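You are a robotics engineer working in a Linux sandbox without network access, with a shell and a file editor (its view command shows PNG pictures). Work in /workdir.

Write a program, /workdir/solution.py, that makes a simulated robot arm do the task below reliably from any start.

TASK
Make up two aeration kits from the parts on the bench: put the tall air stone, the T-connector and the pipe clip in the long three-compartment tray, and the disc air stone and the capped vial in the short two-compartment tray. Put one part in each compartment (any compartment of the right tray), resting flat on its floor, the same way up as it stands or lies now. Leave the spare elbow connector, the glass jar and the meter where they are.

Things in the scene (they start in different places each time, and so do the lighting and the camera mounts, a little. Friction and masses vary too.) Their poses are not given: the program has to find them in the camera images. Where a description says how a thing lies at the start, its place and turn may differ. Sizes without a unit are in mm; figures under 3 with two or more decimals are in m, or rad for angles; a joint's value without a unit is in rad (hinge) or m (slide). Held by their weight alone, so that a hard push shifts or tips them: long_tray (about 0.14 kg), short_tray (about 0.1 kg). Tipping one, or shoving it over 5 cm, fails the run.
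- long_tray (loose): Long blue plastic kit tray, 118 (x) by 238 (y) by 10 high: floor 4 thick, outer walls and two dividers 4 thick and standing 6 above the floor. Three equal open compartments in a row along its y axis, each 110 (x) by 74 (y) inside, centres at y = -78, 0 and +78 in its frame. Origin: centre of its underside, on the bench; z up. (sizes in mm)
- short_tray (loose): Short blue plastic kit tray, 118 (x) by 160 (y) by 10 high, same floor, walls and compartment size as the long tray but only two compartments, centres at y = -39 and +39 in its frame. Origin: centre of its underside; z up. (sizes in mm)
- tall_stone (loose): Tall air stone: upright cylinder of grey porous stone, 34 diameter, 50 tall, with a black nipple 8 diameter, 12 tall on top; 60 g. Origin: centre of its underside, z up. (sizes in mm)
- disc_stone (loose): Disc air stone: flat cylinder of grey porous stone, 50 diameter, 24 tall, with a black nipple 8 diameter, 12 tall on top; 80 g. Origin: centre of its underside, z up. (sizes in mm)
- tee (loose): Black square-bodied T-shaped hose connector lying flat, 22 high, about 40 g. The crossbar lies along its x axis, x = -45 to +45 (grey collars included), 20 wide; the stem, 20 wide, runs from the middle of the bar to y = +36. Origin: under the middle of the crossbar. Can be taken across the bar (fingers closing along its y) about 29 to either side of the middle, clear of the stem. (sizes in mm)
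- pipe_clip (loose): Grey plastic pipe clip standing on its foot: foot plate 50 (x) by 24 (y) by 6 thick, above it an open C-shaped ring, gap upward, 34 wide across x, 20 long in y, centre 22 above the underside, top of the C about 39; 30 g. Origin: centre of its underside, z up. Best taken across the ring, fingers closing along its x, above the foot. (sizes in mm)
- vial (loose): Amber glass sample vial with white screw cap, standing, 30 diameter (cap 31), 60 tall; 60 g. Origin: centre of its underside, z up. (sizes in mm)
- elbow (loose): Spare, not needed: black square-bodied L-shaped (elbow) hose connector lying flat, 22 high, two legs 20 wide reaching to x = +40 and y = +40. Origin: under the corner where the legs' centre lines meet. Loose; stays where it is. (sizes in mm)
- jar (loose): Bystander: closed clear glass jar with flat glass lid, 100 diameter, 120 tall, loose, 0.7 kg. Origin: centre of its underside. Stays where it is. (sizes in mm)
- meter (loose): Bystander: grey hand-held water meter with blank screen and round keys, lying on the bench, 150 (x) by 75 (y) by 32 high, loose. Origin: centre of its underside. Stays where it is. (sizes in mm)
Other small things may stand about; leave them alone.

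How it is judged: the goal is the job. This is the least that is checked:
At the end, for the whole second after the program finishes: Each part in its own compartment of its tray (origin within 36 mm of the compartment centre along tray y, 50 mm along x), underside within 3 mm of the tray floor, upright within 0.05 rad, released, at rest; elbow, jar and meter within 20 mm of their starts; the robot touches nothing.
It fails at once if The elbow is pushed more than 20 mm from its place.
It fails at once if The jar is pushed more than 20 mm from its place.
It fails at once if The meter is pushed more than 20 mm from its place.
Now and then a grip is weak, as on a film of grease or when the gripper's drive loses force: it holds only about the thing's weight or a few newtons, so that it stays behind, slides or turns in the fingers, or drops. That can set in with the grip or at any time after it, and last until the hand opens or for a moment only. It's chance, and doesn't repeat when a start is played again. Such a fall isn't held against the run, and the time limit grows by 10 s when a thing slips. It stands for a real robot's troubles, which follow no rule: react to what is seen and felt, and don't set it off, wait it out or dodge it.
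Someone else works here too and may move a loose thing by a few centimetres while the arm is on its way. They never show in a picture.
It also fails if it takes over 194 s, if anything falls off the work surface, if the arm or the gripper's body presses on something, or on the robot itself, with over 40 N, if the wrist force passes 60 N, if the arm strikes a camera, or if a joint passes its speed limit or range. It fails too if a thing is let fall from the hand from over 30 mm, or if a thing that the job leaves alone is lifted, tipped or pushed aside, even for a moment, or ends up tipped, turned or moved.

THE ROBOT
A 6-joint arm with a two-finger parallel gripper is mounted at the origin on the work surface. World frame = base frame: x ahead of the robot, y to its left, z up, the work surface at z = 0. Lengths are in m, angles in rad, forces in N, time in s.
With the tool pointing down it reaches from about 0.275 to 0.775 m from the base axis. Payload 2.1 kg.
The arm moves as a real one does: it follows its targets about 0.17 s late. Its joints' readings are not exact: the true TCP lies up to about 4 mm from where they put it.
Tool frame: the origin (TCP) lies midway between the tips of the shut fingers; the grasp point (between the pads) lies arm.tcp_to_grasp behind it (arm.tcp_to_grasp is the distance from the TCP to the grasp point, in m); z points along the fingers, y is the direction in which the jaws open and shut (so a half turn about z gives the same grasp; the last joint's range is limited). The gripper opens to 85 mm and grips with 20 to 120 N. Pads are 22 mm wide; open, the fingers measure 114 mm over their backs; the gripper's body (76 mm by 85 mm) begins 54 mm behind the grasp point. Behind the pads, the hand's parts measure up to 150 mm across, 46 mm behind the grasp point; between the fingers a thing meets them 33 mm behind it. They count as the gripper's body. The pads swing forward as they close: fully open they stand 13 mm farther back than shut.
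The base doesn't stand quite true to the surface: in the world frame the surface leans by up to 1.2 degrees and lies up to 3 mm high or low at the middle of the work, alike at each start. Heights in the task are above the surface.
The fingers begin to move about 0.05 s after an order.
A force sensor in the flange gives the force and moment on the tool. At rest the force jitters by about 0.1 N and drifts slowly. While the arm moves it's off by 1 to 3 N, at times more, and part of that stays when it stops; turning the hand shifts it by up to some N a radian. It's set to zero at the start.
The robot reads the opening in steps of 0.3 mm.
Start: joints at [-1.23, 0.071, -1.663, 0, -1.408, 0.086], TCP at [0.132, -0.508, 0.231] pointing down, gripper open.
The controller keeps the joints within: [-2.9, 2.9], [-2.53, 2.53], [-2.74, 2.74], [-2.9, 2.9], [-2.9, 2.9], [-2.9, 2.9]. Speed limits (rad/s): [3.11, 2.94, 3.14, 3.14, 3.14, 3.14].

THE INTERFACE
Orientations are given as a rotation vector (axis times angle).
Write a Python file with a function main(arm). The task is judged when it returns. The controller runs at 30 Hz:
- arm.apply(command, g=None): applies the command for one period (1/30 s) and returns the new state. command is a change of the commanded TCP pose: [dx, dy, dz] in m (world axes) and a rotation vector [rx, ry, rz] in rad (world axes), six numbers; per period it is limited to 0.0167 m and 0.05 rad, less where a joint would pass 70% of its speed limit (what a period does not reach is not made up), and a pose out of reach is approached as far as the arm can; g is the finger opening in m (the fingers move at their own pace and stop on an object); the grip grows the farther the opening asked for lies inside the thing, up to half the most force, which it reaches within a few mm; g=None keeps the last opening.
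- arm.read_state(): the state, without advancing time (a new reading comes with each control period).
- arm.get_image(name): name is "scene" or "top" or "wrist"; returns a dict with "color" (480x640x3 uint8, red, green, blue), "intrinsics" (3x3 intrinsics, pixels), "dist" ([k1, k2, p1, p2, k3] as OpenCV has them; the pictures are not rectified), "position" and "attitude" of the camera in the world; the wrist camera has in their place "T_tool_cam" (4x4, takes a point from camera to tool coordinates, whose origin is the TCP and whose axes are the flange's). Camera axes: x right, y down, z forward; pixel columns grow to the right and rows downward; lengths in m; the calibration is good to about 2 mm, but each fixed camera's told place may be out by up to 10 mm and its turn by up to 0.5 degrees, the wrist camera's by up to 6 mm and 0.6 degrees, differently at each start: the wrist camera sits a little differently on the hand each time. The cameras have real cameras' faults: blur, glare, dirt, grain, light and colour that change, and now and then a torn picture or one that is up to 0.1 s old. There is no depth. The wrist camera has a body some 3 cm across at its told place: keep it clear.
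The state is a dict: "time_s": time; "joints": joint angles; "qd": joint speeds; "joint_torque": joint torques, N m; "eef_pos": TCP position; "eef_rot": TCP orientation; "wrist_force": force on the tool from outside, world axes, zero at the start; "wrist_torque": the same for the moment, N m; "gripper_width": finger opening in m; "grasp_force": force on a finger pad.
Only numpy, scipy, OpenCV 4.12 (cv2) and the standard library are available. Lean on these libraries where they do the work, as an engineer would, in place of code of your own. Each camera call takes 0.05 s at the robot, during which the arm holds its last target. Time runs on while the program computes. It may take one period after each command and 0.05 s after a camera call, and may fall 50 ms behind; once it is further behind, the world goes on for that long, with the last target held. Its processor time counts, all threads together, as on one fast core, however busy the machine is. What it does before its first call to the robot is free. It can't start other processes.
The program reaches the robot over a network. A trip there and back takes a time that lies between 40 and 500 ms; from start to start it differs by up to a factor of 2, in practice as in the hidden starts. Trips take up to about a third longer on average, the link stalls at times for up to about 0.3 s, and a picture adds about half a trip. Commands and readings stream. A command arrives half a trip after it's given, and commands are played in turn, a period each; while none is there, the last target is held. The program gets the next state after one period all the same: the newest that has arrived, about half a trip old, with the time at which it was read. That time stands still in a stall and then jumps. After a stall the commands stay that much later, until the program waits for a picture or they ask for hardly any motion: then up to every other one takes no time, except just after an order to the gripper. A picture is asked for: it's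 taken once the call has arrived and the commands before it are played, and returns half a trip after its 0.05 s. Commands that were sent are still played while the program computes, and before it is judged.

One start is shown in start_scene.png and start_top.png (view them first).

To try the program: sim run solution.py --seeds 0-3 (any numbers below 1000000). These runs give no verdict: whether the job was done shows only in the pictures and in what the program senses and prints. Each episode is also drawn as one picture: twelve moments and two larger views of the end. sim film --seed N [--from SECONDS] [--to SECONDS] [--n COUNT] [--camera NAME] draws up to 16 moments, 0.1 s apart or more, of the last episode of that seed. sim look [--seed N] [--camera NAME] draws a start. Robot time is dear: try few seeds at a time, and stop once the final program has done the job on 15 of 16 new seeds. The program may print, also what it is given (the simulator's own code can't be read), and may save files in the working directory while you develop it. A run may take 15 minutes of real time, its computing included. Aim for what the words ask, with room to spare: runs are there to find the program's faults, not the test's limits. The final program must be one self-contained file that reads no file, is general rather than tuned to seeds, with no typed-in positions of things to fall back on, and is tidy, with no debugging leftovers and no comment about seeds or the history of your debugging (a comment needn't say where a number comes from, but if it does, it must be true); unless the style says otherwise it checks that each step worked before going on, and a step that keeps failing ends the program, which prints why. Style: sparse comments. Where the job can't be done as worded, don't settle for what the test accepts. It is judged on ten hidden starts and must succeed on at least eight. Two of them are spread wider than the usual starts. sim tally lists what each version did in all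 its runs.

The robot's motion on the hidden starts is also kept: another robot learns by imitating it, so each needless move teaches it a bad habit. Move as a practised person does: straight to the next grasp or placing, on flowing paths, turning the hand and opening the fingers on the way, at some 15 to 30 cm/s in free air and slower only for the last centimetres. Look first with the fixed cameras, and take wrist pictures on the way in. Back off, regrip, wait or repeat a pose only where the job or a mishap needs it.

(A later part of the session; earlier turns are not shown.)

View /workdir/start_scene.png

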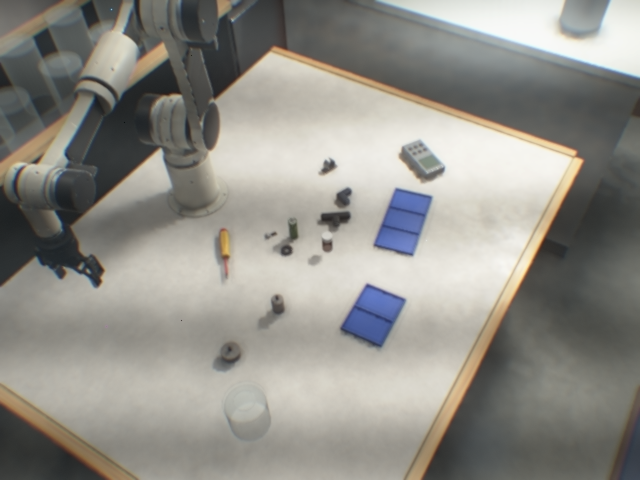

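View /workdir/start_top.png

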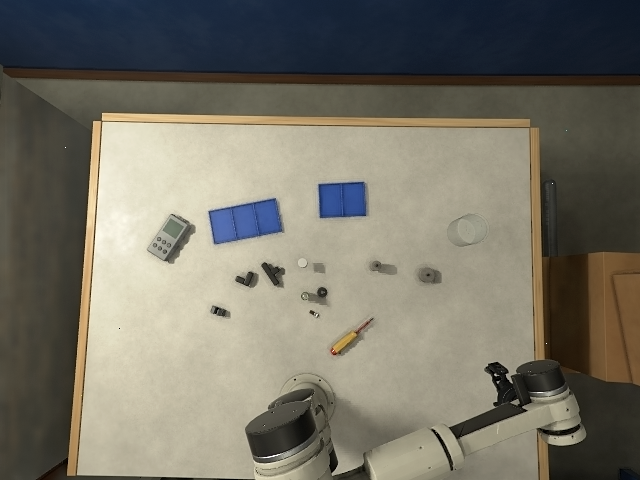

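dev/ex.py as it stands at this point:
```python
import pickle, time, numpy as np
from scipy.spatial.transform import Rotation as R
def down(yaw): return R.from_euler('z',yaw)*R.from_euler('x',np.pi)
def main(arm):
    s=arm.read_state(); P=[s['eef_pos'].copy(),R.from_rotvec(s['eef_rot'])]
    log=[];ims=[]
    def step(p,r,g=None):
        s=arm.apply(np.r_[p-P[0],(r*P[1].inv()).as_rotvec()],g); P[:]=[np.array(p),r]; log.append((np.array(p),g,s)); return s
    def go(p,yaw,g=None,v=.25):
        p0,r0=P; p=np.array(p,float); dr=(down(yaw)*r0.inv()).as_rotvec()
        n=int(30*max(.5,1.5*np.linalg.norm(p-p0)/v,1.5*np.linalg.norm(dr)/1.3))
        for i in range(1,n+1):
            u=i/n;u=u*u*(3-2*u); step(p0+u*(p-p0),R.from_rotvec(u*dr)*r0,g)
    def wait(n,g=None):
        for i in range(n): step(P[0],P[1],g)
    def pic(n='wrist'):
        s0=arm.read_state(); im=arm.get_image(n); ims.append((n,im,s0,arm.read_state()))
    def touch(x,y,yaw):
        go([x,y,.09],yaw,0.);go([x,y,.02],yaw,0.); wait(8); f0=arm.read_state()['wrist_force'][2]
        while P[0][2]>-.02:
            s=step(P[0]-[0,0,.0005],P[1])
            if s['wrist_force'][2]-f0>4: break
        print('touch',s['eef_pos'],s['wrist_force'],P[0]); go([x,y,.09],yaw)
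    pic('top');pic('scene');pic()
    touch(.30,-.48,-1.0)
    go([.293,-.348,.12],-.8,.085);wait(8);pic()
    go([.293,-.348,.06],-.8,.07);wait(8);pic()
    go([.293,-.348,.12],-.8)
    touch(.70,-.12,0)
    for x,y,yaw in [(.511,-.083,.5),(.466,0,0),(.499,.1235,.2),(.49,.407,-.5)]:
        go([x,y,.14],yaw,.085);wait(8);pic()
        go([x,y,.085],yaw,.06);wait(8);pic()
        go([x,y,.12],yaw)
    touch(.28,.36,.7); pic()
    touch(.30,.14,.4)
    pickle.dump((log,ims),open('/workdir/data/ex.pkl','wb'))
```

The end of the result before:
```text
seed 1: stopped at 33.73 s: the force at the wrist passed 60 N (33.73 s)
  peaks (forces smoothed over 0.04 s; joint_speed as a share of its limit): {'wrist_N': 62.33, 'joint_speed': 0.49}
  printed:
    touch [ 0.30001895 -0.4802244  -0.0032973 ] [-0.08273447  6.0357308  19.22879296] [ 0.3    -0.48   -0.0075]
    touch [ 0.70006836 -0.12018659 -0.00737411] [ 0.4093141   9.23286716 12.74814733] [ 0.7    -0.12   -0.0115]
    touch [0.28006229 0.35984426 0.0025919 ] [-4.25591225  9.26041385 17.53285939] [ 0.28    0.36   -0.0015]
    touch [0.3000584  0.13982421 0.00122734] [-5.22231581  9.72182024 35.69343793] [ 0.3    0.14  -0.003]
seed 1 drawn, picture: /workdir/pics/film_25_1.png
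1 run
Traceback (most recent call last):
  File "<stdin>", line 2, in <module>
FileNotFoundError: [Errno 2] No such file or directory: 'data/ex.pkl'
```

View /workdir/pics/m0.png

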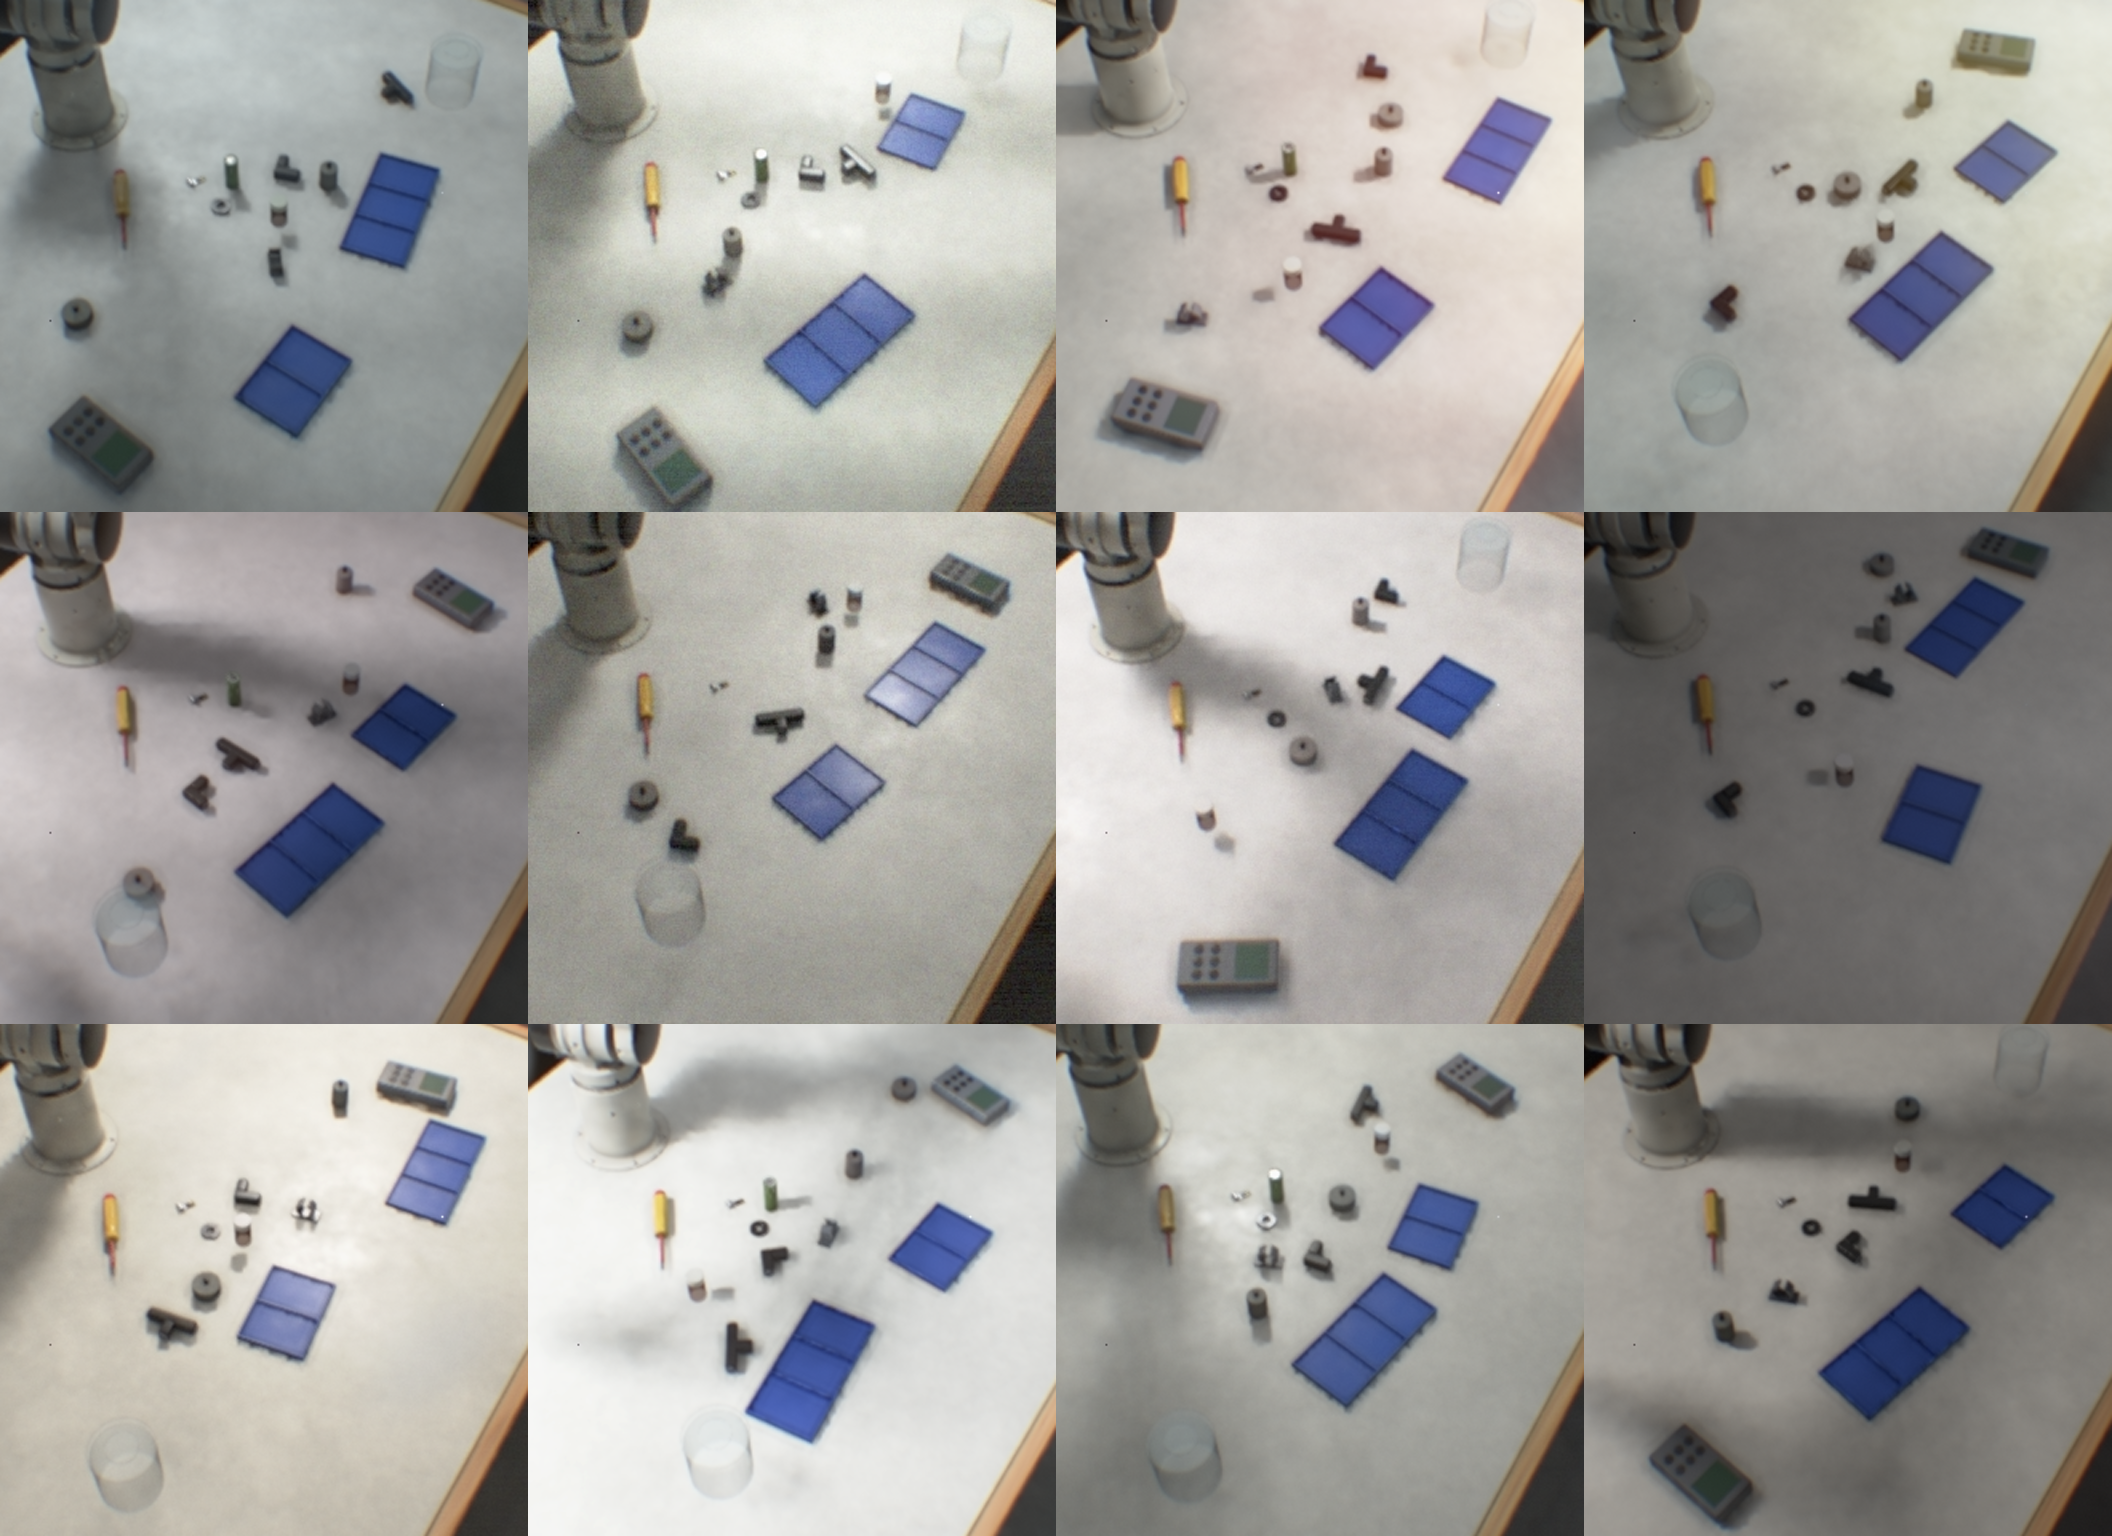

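```bash
cd /workdir; python - <<'E'
s=open('dev/ex.py').read()
s=s[:s.index("    pic('top')")]+'''    pic('top');pic('scene');pic()
    go([.293,-.348,.12],-.8,.085);wait(8);pic()
    go([.293,-.348,.06],-.8,.07);wait(8);pic()
    go([.293,-.348,.12],-.8)
    for x,y,yaw in [(.511,-.083,.5),(.466,0,0),(.499,.1235,.2),(.49,.407,-.5)]:
        go([x,y,.14],yaw,.085);wait(8);pic()
        go([x,y,.085],yaw,.06);wait(8);pic()
        go([x,y,.12],yaw)
    go([.499,.1235,.12],.2,.085); go([.499,.1235,.02],.2); wait(25,.02); go([.499,.1235,.12],.2);go([.62,.1235,.12],.2);wait(8);pic()
    go([.62,.1235,.06],.2);wait(8);pic();pic('top');pic('scene')
    go([.62,.1235,.035],.2);wait(8); f0=arm.read_state()['wrist_force'][2]
    while P[0][2]>.01:
        s=step(P[0]-[0,0,.0003],P[1])
        if s['wrist_force'][2]-f0>3: break
    step(s['eef_pos'],P[1]);wait(10); wait(15,.06); go([.62,.1235,.12],.2,0);wait(8);pic()
    pickle.dump((log,ims),open('/workdir/data/ex.pkl','wb'))
'''
open('dev/ex.py','w').write(s)
E
sim run dev/ex.py --seeds 1; python - <<'E'
import pickle,cv2,numpy as np
log,ims=pickle.load(open('data/ex.pkl','rb'))
o=[(255*(i[1]['color'][...,::-1]/255)**.6).astype('u1') for i in ims[3:]]
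cv2.imwrite('pics/m0.png',np.vstack([np.hstack(o[j:j+3]) for j in (0,3,6,9,12)]))
np.set_printoptions(precision=4,suppress=True,linewidth=160)
for i,(p,g,s) in enumerate(log):
    if (i>len(log)-330 and i%4==0) or (i<70 and i%5==0): print(i,round(s['time_s'],2),p,g,(s['eef_pos']-p)*1e3,s['wrist_force'].round(1),round(s['gripper_width'],4),round(s['grasp_force'],1))
E
```

View /workdir/pics/m0.png

```text
seed 1: ran (28.31 s)
  peaks (forces smoothed over 0.04 s; joint_speed as a share of its limit): {'wrist_N': 17.1, 'joint_speed': 0.49}
seed 1 drawn, picture: /workdir/pics/film_26_1.png
1 run
0 0.53 [ 0.132  -0.5078  0.2309] 0.085 [-0.2342 -0.2353  0.178 ] [ 0.1  0.1 -0.1] 0.0855 0.0
5 0.69 [ 0.1396 -0.5002  0.2256] 0.085 [-7.8113 -7.7658  5.4675] [-0.2 -0.1 -0.1] 0.0849 0.0
10 0.86 [ 0.156  -0.484   0.2144] 0.085 [-20.2608 -20.1427  13.796 ] [-1.1  0.  -0. ] 0.0849 0.0
15 1.02 [ 0.1784 -0.4617  0.1989] 0.085 [-30.1796 -30.17    20.9349] [-0.4 -0.1  0.6] 0.0849 0.0
20 1.19 [ 0.2043 -0.436   0.1811] 0.085 [-36.6378 -36.9405  25.8418] [-0.1  0.6 -0.1] 0.0849 0.0
25 1.36 [ 0.231  -0.4095  0.1627] 0.085 [-39.0833 -39.5725  27.8486] [1.  1.3 0.9] 0.0849 0.0
30 1.52 [ 0.2559 -0.3848  0.1456] 0.085 [-37.5645 -38.1361  26.9846] [1.8 1.8 0.4] 0.0849 0.0
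35 1.69 [ 0.2762 -0.3646  0.1315] 0.085 [-32.1163 -32.611   23.258 ] [1.6 1.9 0.2] 0.0849 0.0
40 1.86 [ 0.2894 -0.3516  0.1225] 0.085 [-22.7446 -22.9998  16.7006] [1.5 3.1 2. ] 0.0849 0.0
45 2.02 [ 0.293 -0.348  0.12 ] None [-9.4812 -9.835   8.1784] [ 2.6  3.  -0.4] 0.0849 0.0
50 2.19 [ 0.293 -0.348  0.12 ] None [-1.559  -1.7522  1.8996] [ 2.5  3.5 -0.9] 0.0849 0.0
55 2.54 [ 0.293  -0.348   0.1138] 0.07 [-0.2413 -0.5401  6.656 ] [ 1.7  3.6 -0.3] 0.0849 0.0
60 2.71 [ 0.293 -0.348  0.087] 0.07 [ 0.2977 -0.6769 31.2983] [2.  3.1 1. ] 0.0704 0.0
65 2.88 [ 0.293  -0.348   0.0629] 0.07 [ 0.4771 -0.6416 37.4884] [2.2 3.7 0.4] 0.0701 0.0
384 14.79 [0.49  0.407 0.14 ] None [-0.3269 -5.311  -0.5597] [3.4 4.6 0. ] 0.0849 0.0
388 14.93 [0.49  0.407 0.14 ] None [-0.3687 -1.1583 -0.176 ] [2.  5.1 0.2] 0.0849 0.0
392 15.24 [0.49   0.407  0.1304] 0.06 [ 0.1706 -0.4366 10.1812] [ 2.6  4.1 -0.2] 0.0849 0.0
396 15.38 [0.49   0.407  0.1098] 0.06 [ 0.4754  0.0879 29.4745] [3.3 3.7 0.7] 0.0694 0.0
400 15.51 [0.49   0.407  0.0907] 0.06 [ 0.6403  0.4191 36.6322] [3.1 5.1 0.2] 0.0599 0.0
404 15.64 [0.49  0.407 0.085] None [-0.0514 -0.1972 21.8559] [ 2.1  4.4 -0.8] 0.0599 0.0
408 15.78 [0.49  0.407 0.085] None [-0.6079 -0.7297  5.3649] [ 2.7  4.9 -2.1] 0.0599 0.0
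412 16.09 [0.49   0.407  0.0854] None [ 0.1761 -0.0901  0.1588] [1.7 4.2 0.3] 0.0599 0.0
416 16.23 [0.49   0.407  0.0941] None [ 0.1103 -0.082  -8.5869] [1.7 4.4 0.5] 0.0599 0.0
420 16.36 [0.49   0.407  0.1077] None [ -0.4992  -0.663  -21.1856] [ 2.   4.3 -0.6] 0.0599 0.0
424 16.49 [0.49   0.407  0.1183] None [ -0.4369  -0.6064 -22.3801] [ 2.4  5.  -0.7] 0.0599 0.0
428 16.62 [0.49   0.4057 0.12  ] 0.085 [  0.1811   1.2941 -10.4196] [2.6 5.  0.4] 0.0599 0.0
432 16.76 [0.4903 0.3962 0.12  ] 0.085 [ 0.0657 11.0501 -1.7186] [3.  4.8 0.2] 0.0671 0.0
436 16.89 [0.4909 0.3786 0.12  ] 0.085 [-0.7883 25.8968  0.0302] [ 3.2  5.2 -0. ] 0.0842 0.0
440 17.02 [0.4917 0.3546 0.12  ] 0.085 [-1.756  38.2454 -0.4294] [3.1 5.4 0.6] 0.0849 0.0
444 17.16 [0.4926 0.326  0.12  ] 0.085 [-1.8759 48.719  -0.0859] [3.3 6.6 0.3] 0.0849 0.0
448 17.29 [0.4936 0.2943 0.12  ] 0.085 [-1.9397 56.2545  0.1859] [ 3.   5.3 -0.6] 0.0849 0.0
452 17.43 [0.4946 0.2611 0.12  ] 0.085 [-1.9115 60.6776  0.4098] [ 2.1  6.  -0.9] 0.0849 0.0
456 17.56 [0.4957 0.2281 0.12  ] 0.085 [-1.8072 61.9813  0.5944] [ 2.9  8.  -0.7] 0.0849 0.0
460 17.69 [0.4967 0.197  0.12  ] 0.085 [-1.647  60.1687  0.7258] [ 2.8  8.5 -0.1] 0.0849 0.0
464 17.82 [0.4975 0.1694 0.12  ] 0.085 [-1.4422 55.2374  0.7994] [ 3.1  8.9 -0.2] 0.0849 0.0
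468 17.96 [0.4983 0.1469 0.12  ] 0.085 [-1.1955 47.1893  0.828 ] [ 2.4  8.6 -0.9] 0.0849 0.0
472 18.09 [0.4988 0.1311 0.12  ] 0.085 [-0.9002 36.0236  0.8188] [ 3.5  7.9 -0. ] 0.0849 0.0
476 18.23 [0.499  0.1238 0.12  ] 0.085 [-0.5408 21.7349  0.7851] [1.2 8.  0.5] 0.0849 0.0
480 18.36 [0.499  0.1235 0.1126] None [-0.1914  7.3871  8.149 ] [1.8 8.8 0.3] 0.0849 0.0
484 18.49 [0.499  0.1235 0.0864] None [ 0.3819  1.2536 33.4913] [0.9 9.1 0.7] 0.0849 0.0
488 18.62 [0.499  0.1235 0.0536] None [ 1.2767  0.773  55.0723] [1.5 8.4 0.9] 0.0849 0.0
492 18.76 [0.499  0.1235 0.0274] None [ 0.7311  0.5512 54.487 ] [1.9 9.1 1.2] 0.0849 0.0
496 18.89 [0.499  0.1235 0.02  ] 0.02 [-0.0576  0.2487 30.9809] [0.6 8.7 1. ] 0.0849 0.0
500 19.02 [0.499  0.1235 0.02  ] 0.02 [-1.3026 -0.2241  7.9453] [ 1.2  9.1 -1.5] 0.0826 0.0
504 19.16 [0.499  0.1235 0.02  ] 0.02 [-0.6445 -0.2209  1.466 ] [1.1 8.1 0.4] 0.0645 0.2
508 19.29 [0.499  0.1235 0.02  ] 0.02 [ 0.4861 -0.0041  1.384 ] [2.3 8.6 0.2] 0.0447 0.2
512 19.43 [0.499  0.1235 0.02  ] 0.02 [0.8207 0.048  1.5319] [ 0.1  8.3 12.7] 0.0322 59.4
516 19.56 [0.499  0.1235 0.02  ] 0.02 [0.8254 0.0491 1.5367] [-0.   8.1 12.6] 0.0322 59.4
520 19.69 [0.499  0.1235 0.02  ] 0.02 [0.8265 0.05   1.5362] [ 0.   8.  12.8] 0.0322 59.4
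524 19.82 [0.499  0.1235 0.0326] None [  0.8254   0.0501 -11.0847] [-0.1  8.2 12.6] 0.0322 59.4
528 19.96 [0.499  0.1235 0.0617] None [ -0.0476  -0.2495 -39.0895] [ 1.8  9.1 -1.4] 0.0322 59.4
532 20.09 [0.499  0.1235 0.0941] None [ -1.6677  -0.7993 -57.006 ] [ 1.4  9.5 -3. ] 0.0322 59.5
536 20.23 [0.499  0.1235 0.1166] None [ -0.2419  -0.3134 -50.2256] [ 1.8 10.  -0.6] 0.0322 59.5
540 20.36 [0.5021 0.1235 0.12  ] None [ -2.3688   0.0117 -23.3596] [ 0.9  9.3 -0.3] 0.0322 59.5
544 20.49 [0.523  0.1235 0.12  ] None [-22.5493   0.2162  -4.4407] [ 1.2  8.7 -0.4] 0.0322 59.5
548 20.62 [0.5552 0.1235 0.12  ] None [-47.7531   0.2344   0.7069] [ 0.   7.3 -0.5] 0.0322 59.5
552 20.76 [0.5886 0.1235 0.12  ] None [-59.6201   0.2347   1.3791] [ 0.6  8.  -1.2] 0.0322 59.5
556 20.89 [0.6133 0.1235 0.12  ] None [-53.5631   0.0633   0.7954] [ 0.8  6.6 -0.7] 0.0322 59.5
560 21.02 [0.62   0.1235 0.12  ] None [-29.5099  -0.2477  -0.428 ] [ 2.   9.1 -0.4] 0.0322 59.5
564 21.16 [0.62   0.1235 0.12  ] None [-8.6593 -0.6433 -2.0723] [ 3.5  9.5 -1.2] 0.0322 59.5
568 21.48 [0.62   0.1235 0.1192] None [-0.4485 -0.1993  1.1995] [ 1.2  9.2 -0.3] 0.0322 59.5
572 21.61 [0.62   0.1235 0.1044] None [-0.0742 -0.0967 16.4263] [ 1.6  9.  -0.1] 0.0322 59.5
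576 21.74 [0.62   0.1235 0.0811] None [ 1.1936  0.2483 36.3172] [1.7 8.9 0.7] 0.0322 59.5
580 21.88 [0.62   0.1235 0.0629] None [ 0.681   0.1206 37.7181] [2.1 8.  0.3] 0.0322 59.5
584 22.01 [0.62   0.1235 0.06  ] None [-0.2379 -0.1427 18.434 ] [ 2.1  9.4 -1.2] 0.0322 59.5
588 22.14 [0.62   0.1235 0.06  ] None [-0.9793 -0.436   3.4165] [ 1.9  9.5 -1.9] 0.0322 59.5
592 22.82 [0.62   0.1235 0.0588] None [ 0.1403 -0.1445  1.698 ] [1.7 8.9 0.1] 0.0322 59.5
596 22.95 [0.62   0.1235 0.0512] None [ 0.1998 -0.1265  9.217 ] [1.8 9.4 0.5] 0.0322 59.5
600 23.08 [0.62   0.1235 0.0415] None [ 0.4597 -0.055  16.2117] [ 1.9 10.4  0.1] 0.0322 59.5
604 23.22 [0.62   0.1235 0.0353] None [ 0.21   -0.1239 14.5139] [ 3.5  8.3 -0.5] 0.0322 59.5
608 23.35 [0.62   0.1235 0.035 ] None [-0.2694 -0.257   5.6465] [ 1.1  8.7 -0.3] 0.0322 59.5
612 23.48 [0.62   0.1235 0.035 ] None [-0.4342 -0.3021  0.843 ] [ 1.6  9.2 -0.3] 0.0322 59.5
616 23.62 [0.62   0.1235 0.0341] None [ 0.017  -0.1777  1.3559] [ 1.8  9.5 -0.2] 0.0322 59.5
620 23.75 [0.62   0.1235 0.0329] None [ 0.2154 -0.1233  2.4841] [ 1.8  9.4 -0.4] 0.0322 59.5
624 23.88 [0.62   0.1235 0.0317] None [ 0.2084 -0.1242  2.7844] [ 2.   9.2 -0.6] 0.0322 59.5
628 24.02 [0.62   0.1235 0.0305] None [ 0.0741 -0.1624  2.5685] [ 1.6  9.6 -0.9] 0.0322 59.5
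632 24.15 [0.62   0.1235 0.0293] None [ 0.0425 -0.1733  2.4981] [ 1.2  9.1 -0.4] 0.0322 59.5
636 24.28 [0.62   0.1235 0.0281] None [ 0.0455 -0.1698  2.5001] [ 1.5  9.1 -0. ] 0.0322 59.5
640 24.42 [0.62   0.1235 0.0269] None [ 0.0413 -0.1716  2.4944] [ 1.3  9.4 -0.5] 0.0322 59.5
644 24.55 [0.62   0.1235 0.0257] None [ 0.0384 -0.1707  2.4933] [ 2.   9.1 -0.9] 0.0322 59.5
648 24.68 [0.62   0.1235 0.0245] None [ 0.0369 -0.1723  2.4906] [ 2.   9.5 -0.3] 0.0322 59.5
652 24.82 [0.62   0.1235 0.0233] None [ 0.0355 -0.1726  2.4896] [ 1.6  9.1 -0.5] 0.0322 59.5
656 24.95 [0.62   0.1235 0.0221] None [ 0.038  -0.1714  2.4921] [ 2.2  9.2 -0.8] 0.0322 59.5
660 25.08 [0.62   0.1235 0.0209] None [ 0.0441 -0.1785  2.5436] [0.9 9.1 7.3] 0.0322 60.3
664 25.22 [0.62   0.1233 0.0234] None [ 0.0948  0.0198 -0.0534] [-2.3  8.7 16.6] 0.0322 61.2
668 25.35 [0.62   0.1233 0.0234] None [ 0.0916  0.0239 -0.0307] [-1.8  8.3 13.1] 0.0322 61.1
672 25.48 [0.62   0.1233 0.0234] 0.06 [ 0.0381  0.0013 -0.0238] [-0.6  9.2 10.7] 0.0322 60.8
676 25.62 [0.62   0.1233 0.0234] 0.06 [-0.0684 -0.0295 -0.177 ] [ 1.3  8.9 -1. ] 0.0345 0.0
680 25.75 [0.62   0.1233 0.0234] 0.06 [-0.0417 -0.1024 -0.1538] [2.4 9.2 0.1] 0.054 0.0
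684 25.88 [0.62   0.1233 0.0234] 0.06 [-0.0243 -0.1508 -0.1456] [2.4 9.2 0.2] 0.0599 0.0
688 26.02 [0.62   0.1233 0.0271] 0 [-0.0189 -0.1798 -3.8402] [2.3 9.3 0.1] 0.0599 0.0
692 26.15 [0.62   0.1234 0.051 ] 0 [ -0.2604  -0.2971 -27.6093] [ 1.9  9.3 -0.4] 0.053 0.0
696 26.28 [0.62   0.1234 0.0844] 0 [ -1.6461  -0.7576 -53.3919] [ 2.2  7.8 -3.3] 0.0332 10.5
700 26.42 [0.62   0.1235 0.112 ] 0 [ -0.5575  -0.5062 -55.5346] [ 1.2  8.7 -1.4] 0.0316 61.5
704 26.55 [0.62   0.1235 0.12  ] None [  0.6007  -0.2025 -31.3915] [ 0.9  8.5 -1. ] 0.0316 61.6
708 26.68 [0.62   0.1235 0.12  ] None [ 1.3423 -0.0006 -7.2845] [1.9 9.3 0.6] 0.0316 61.6
```

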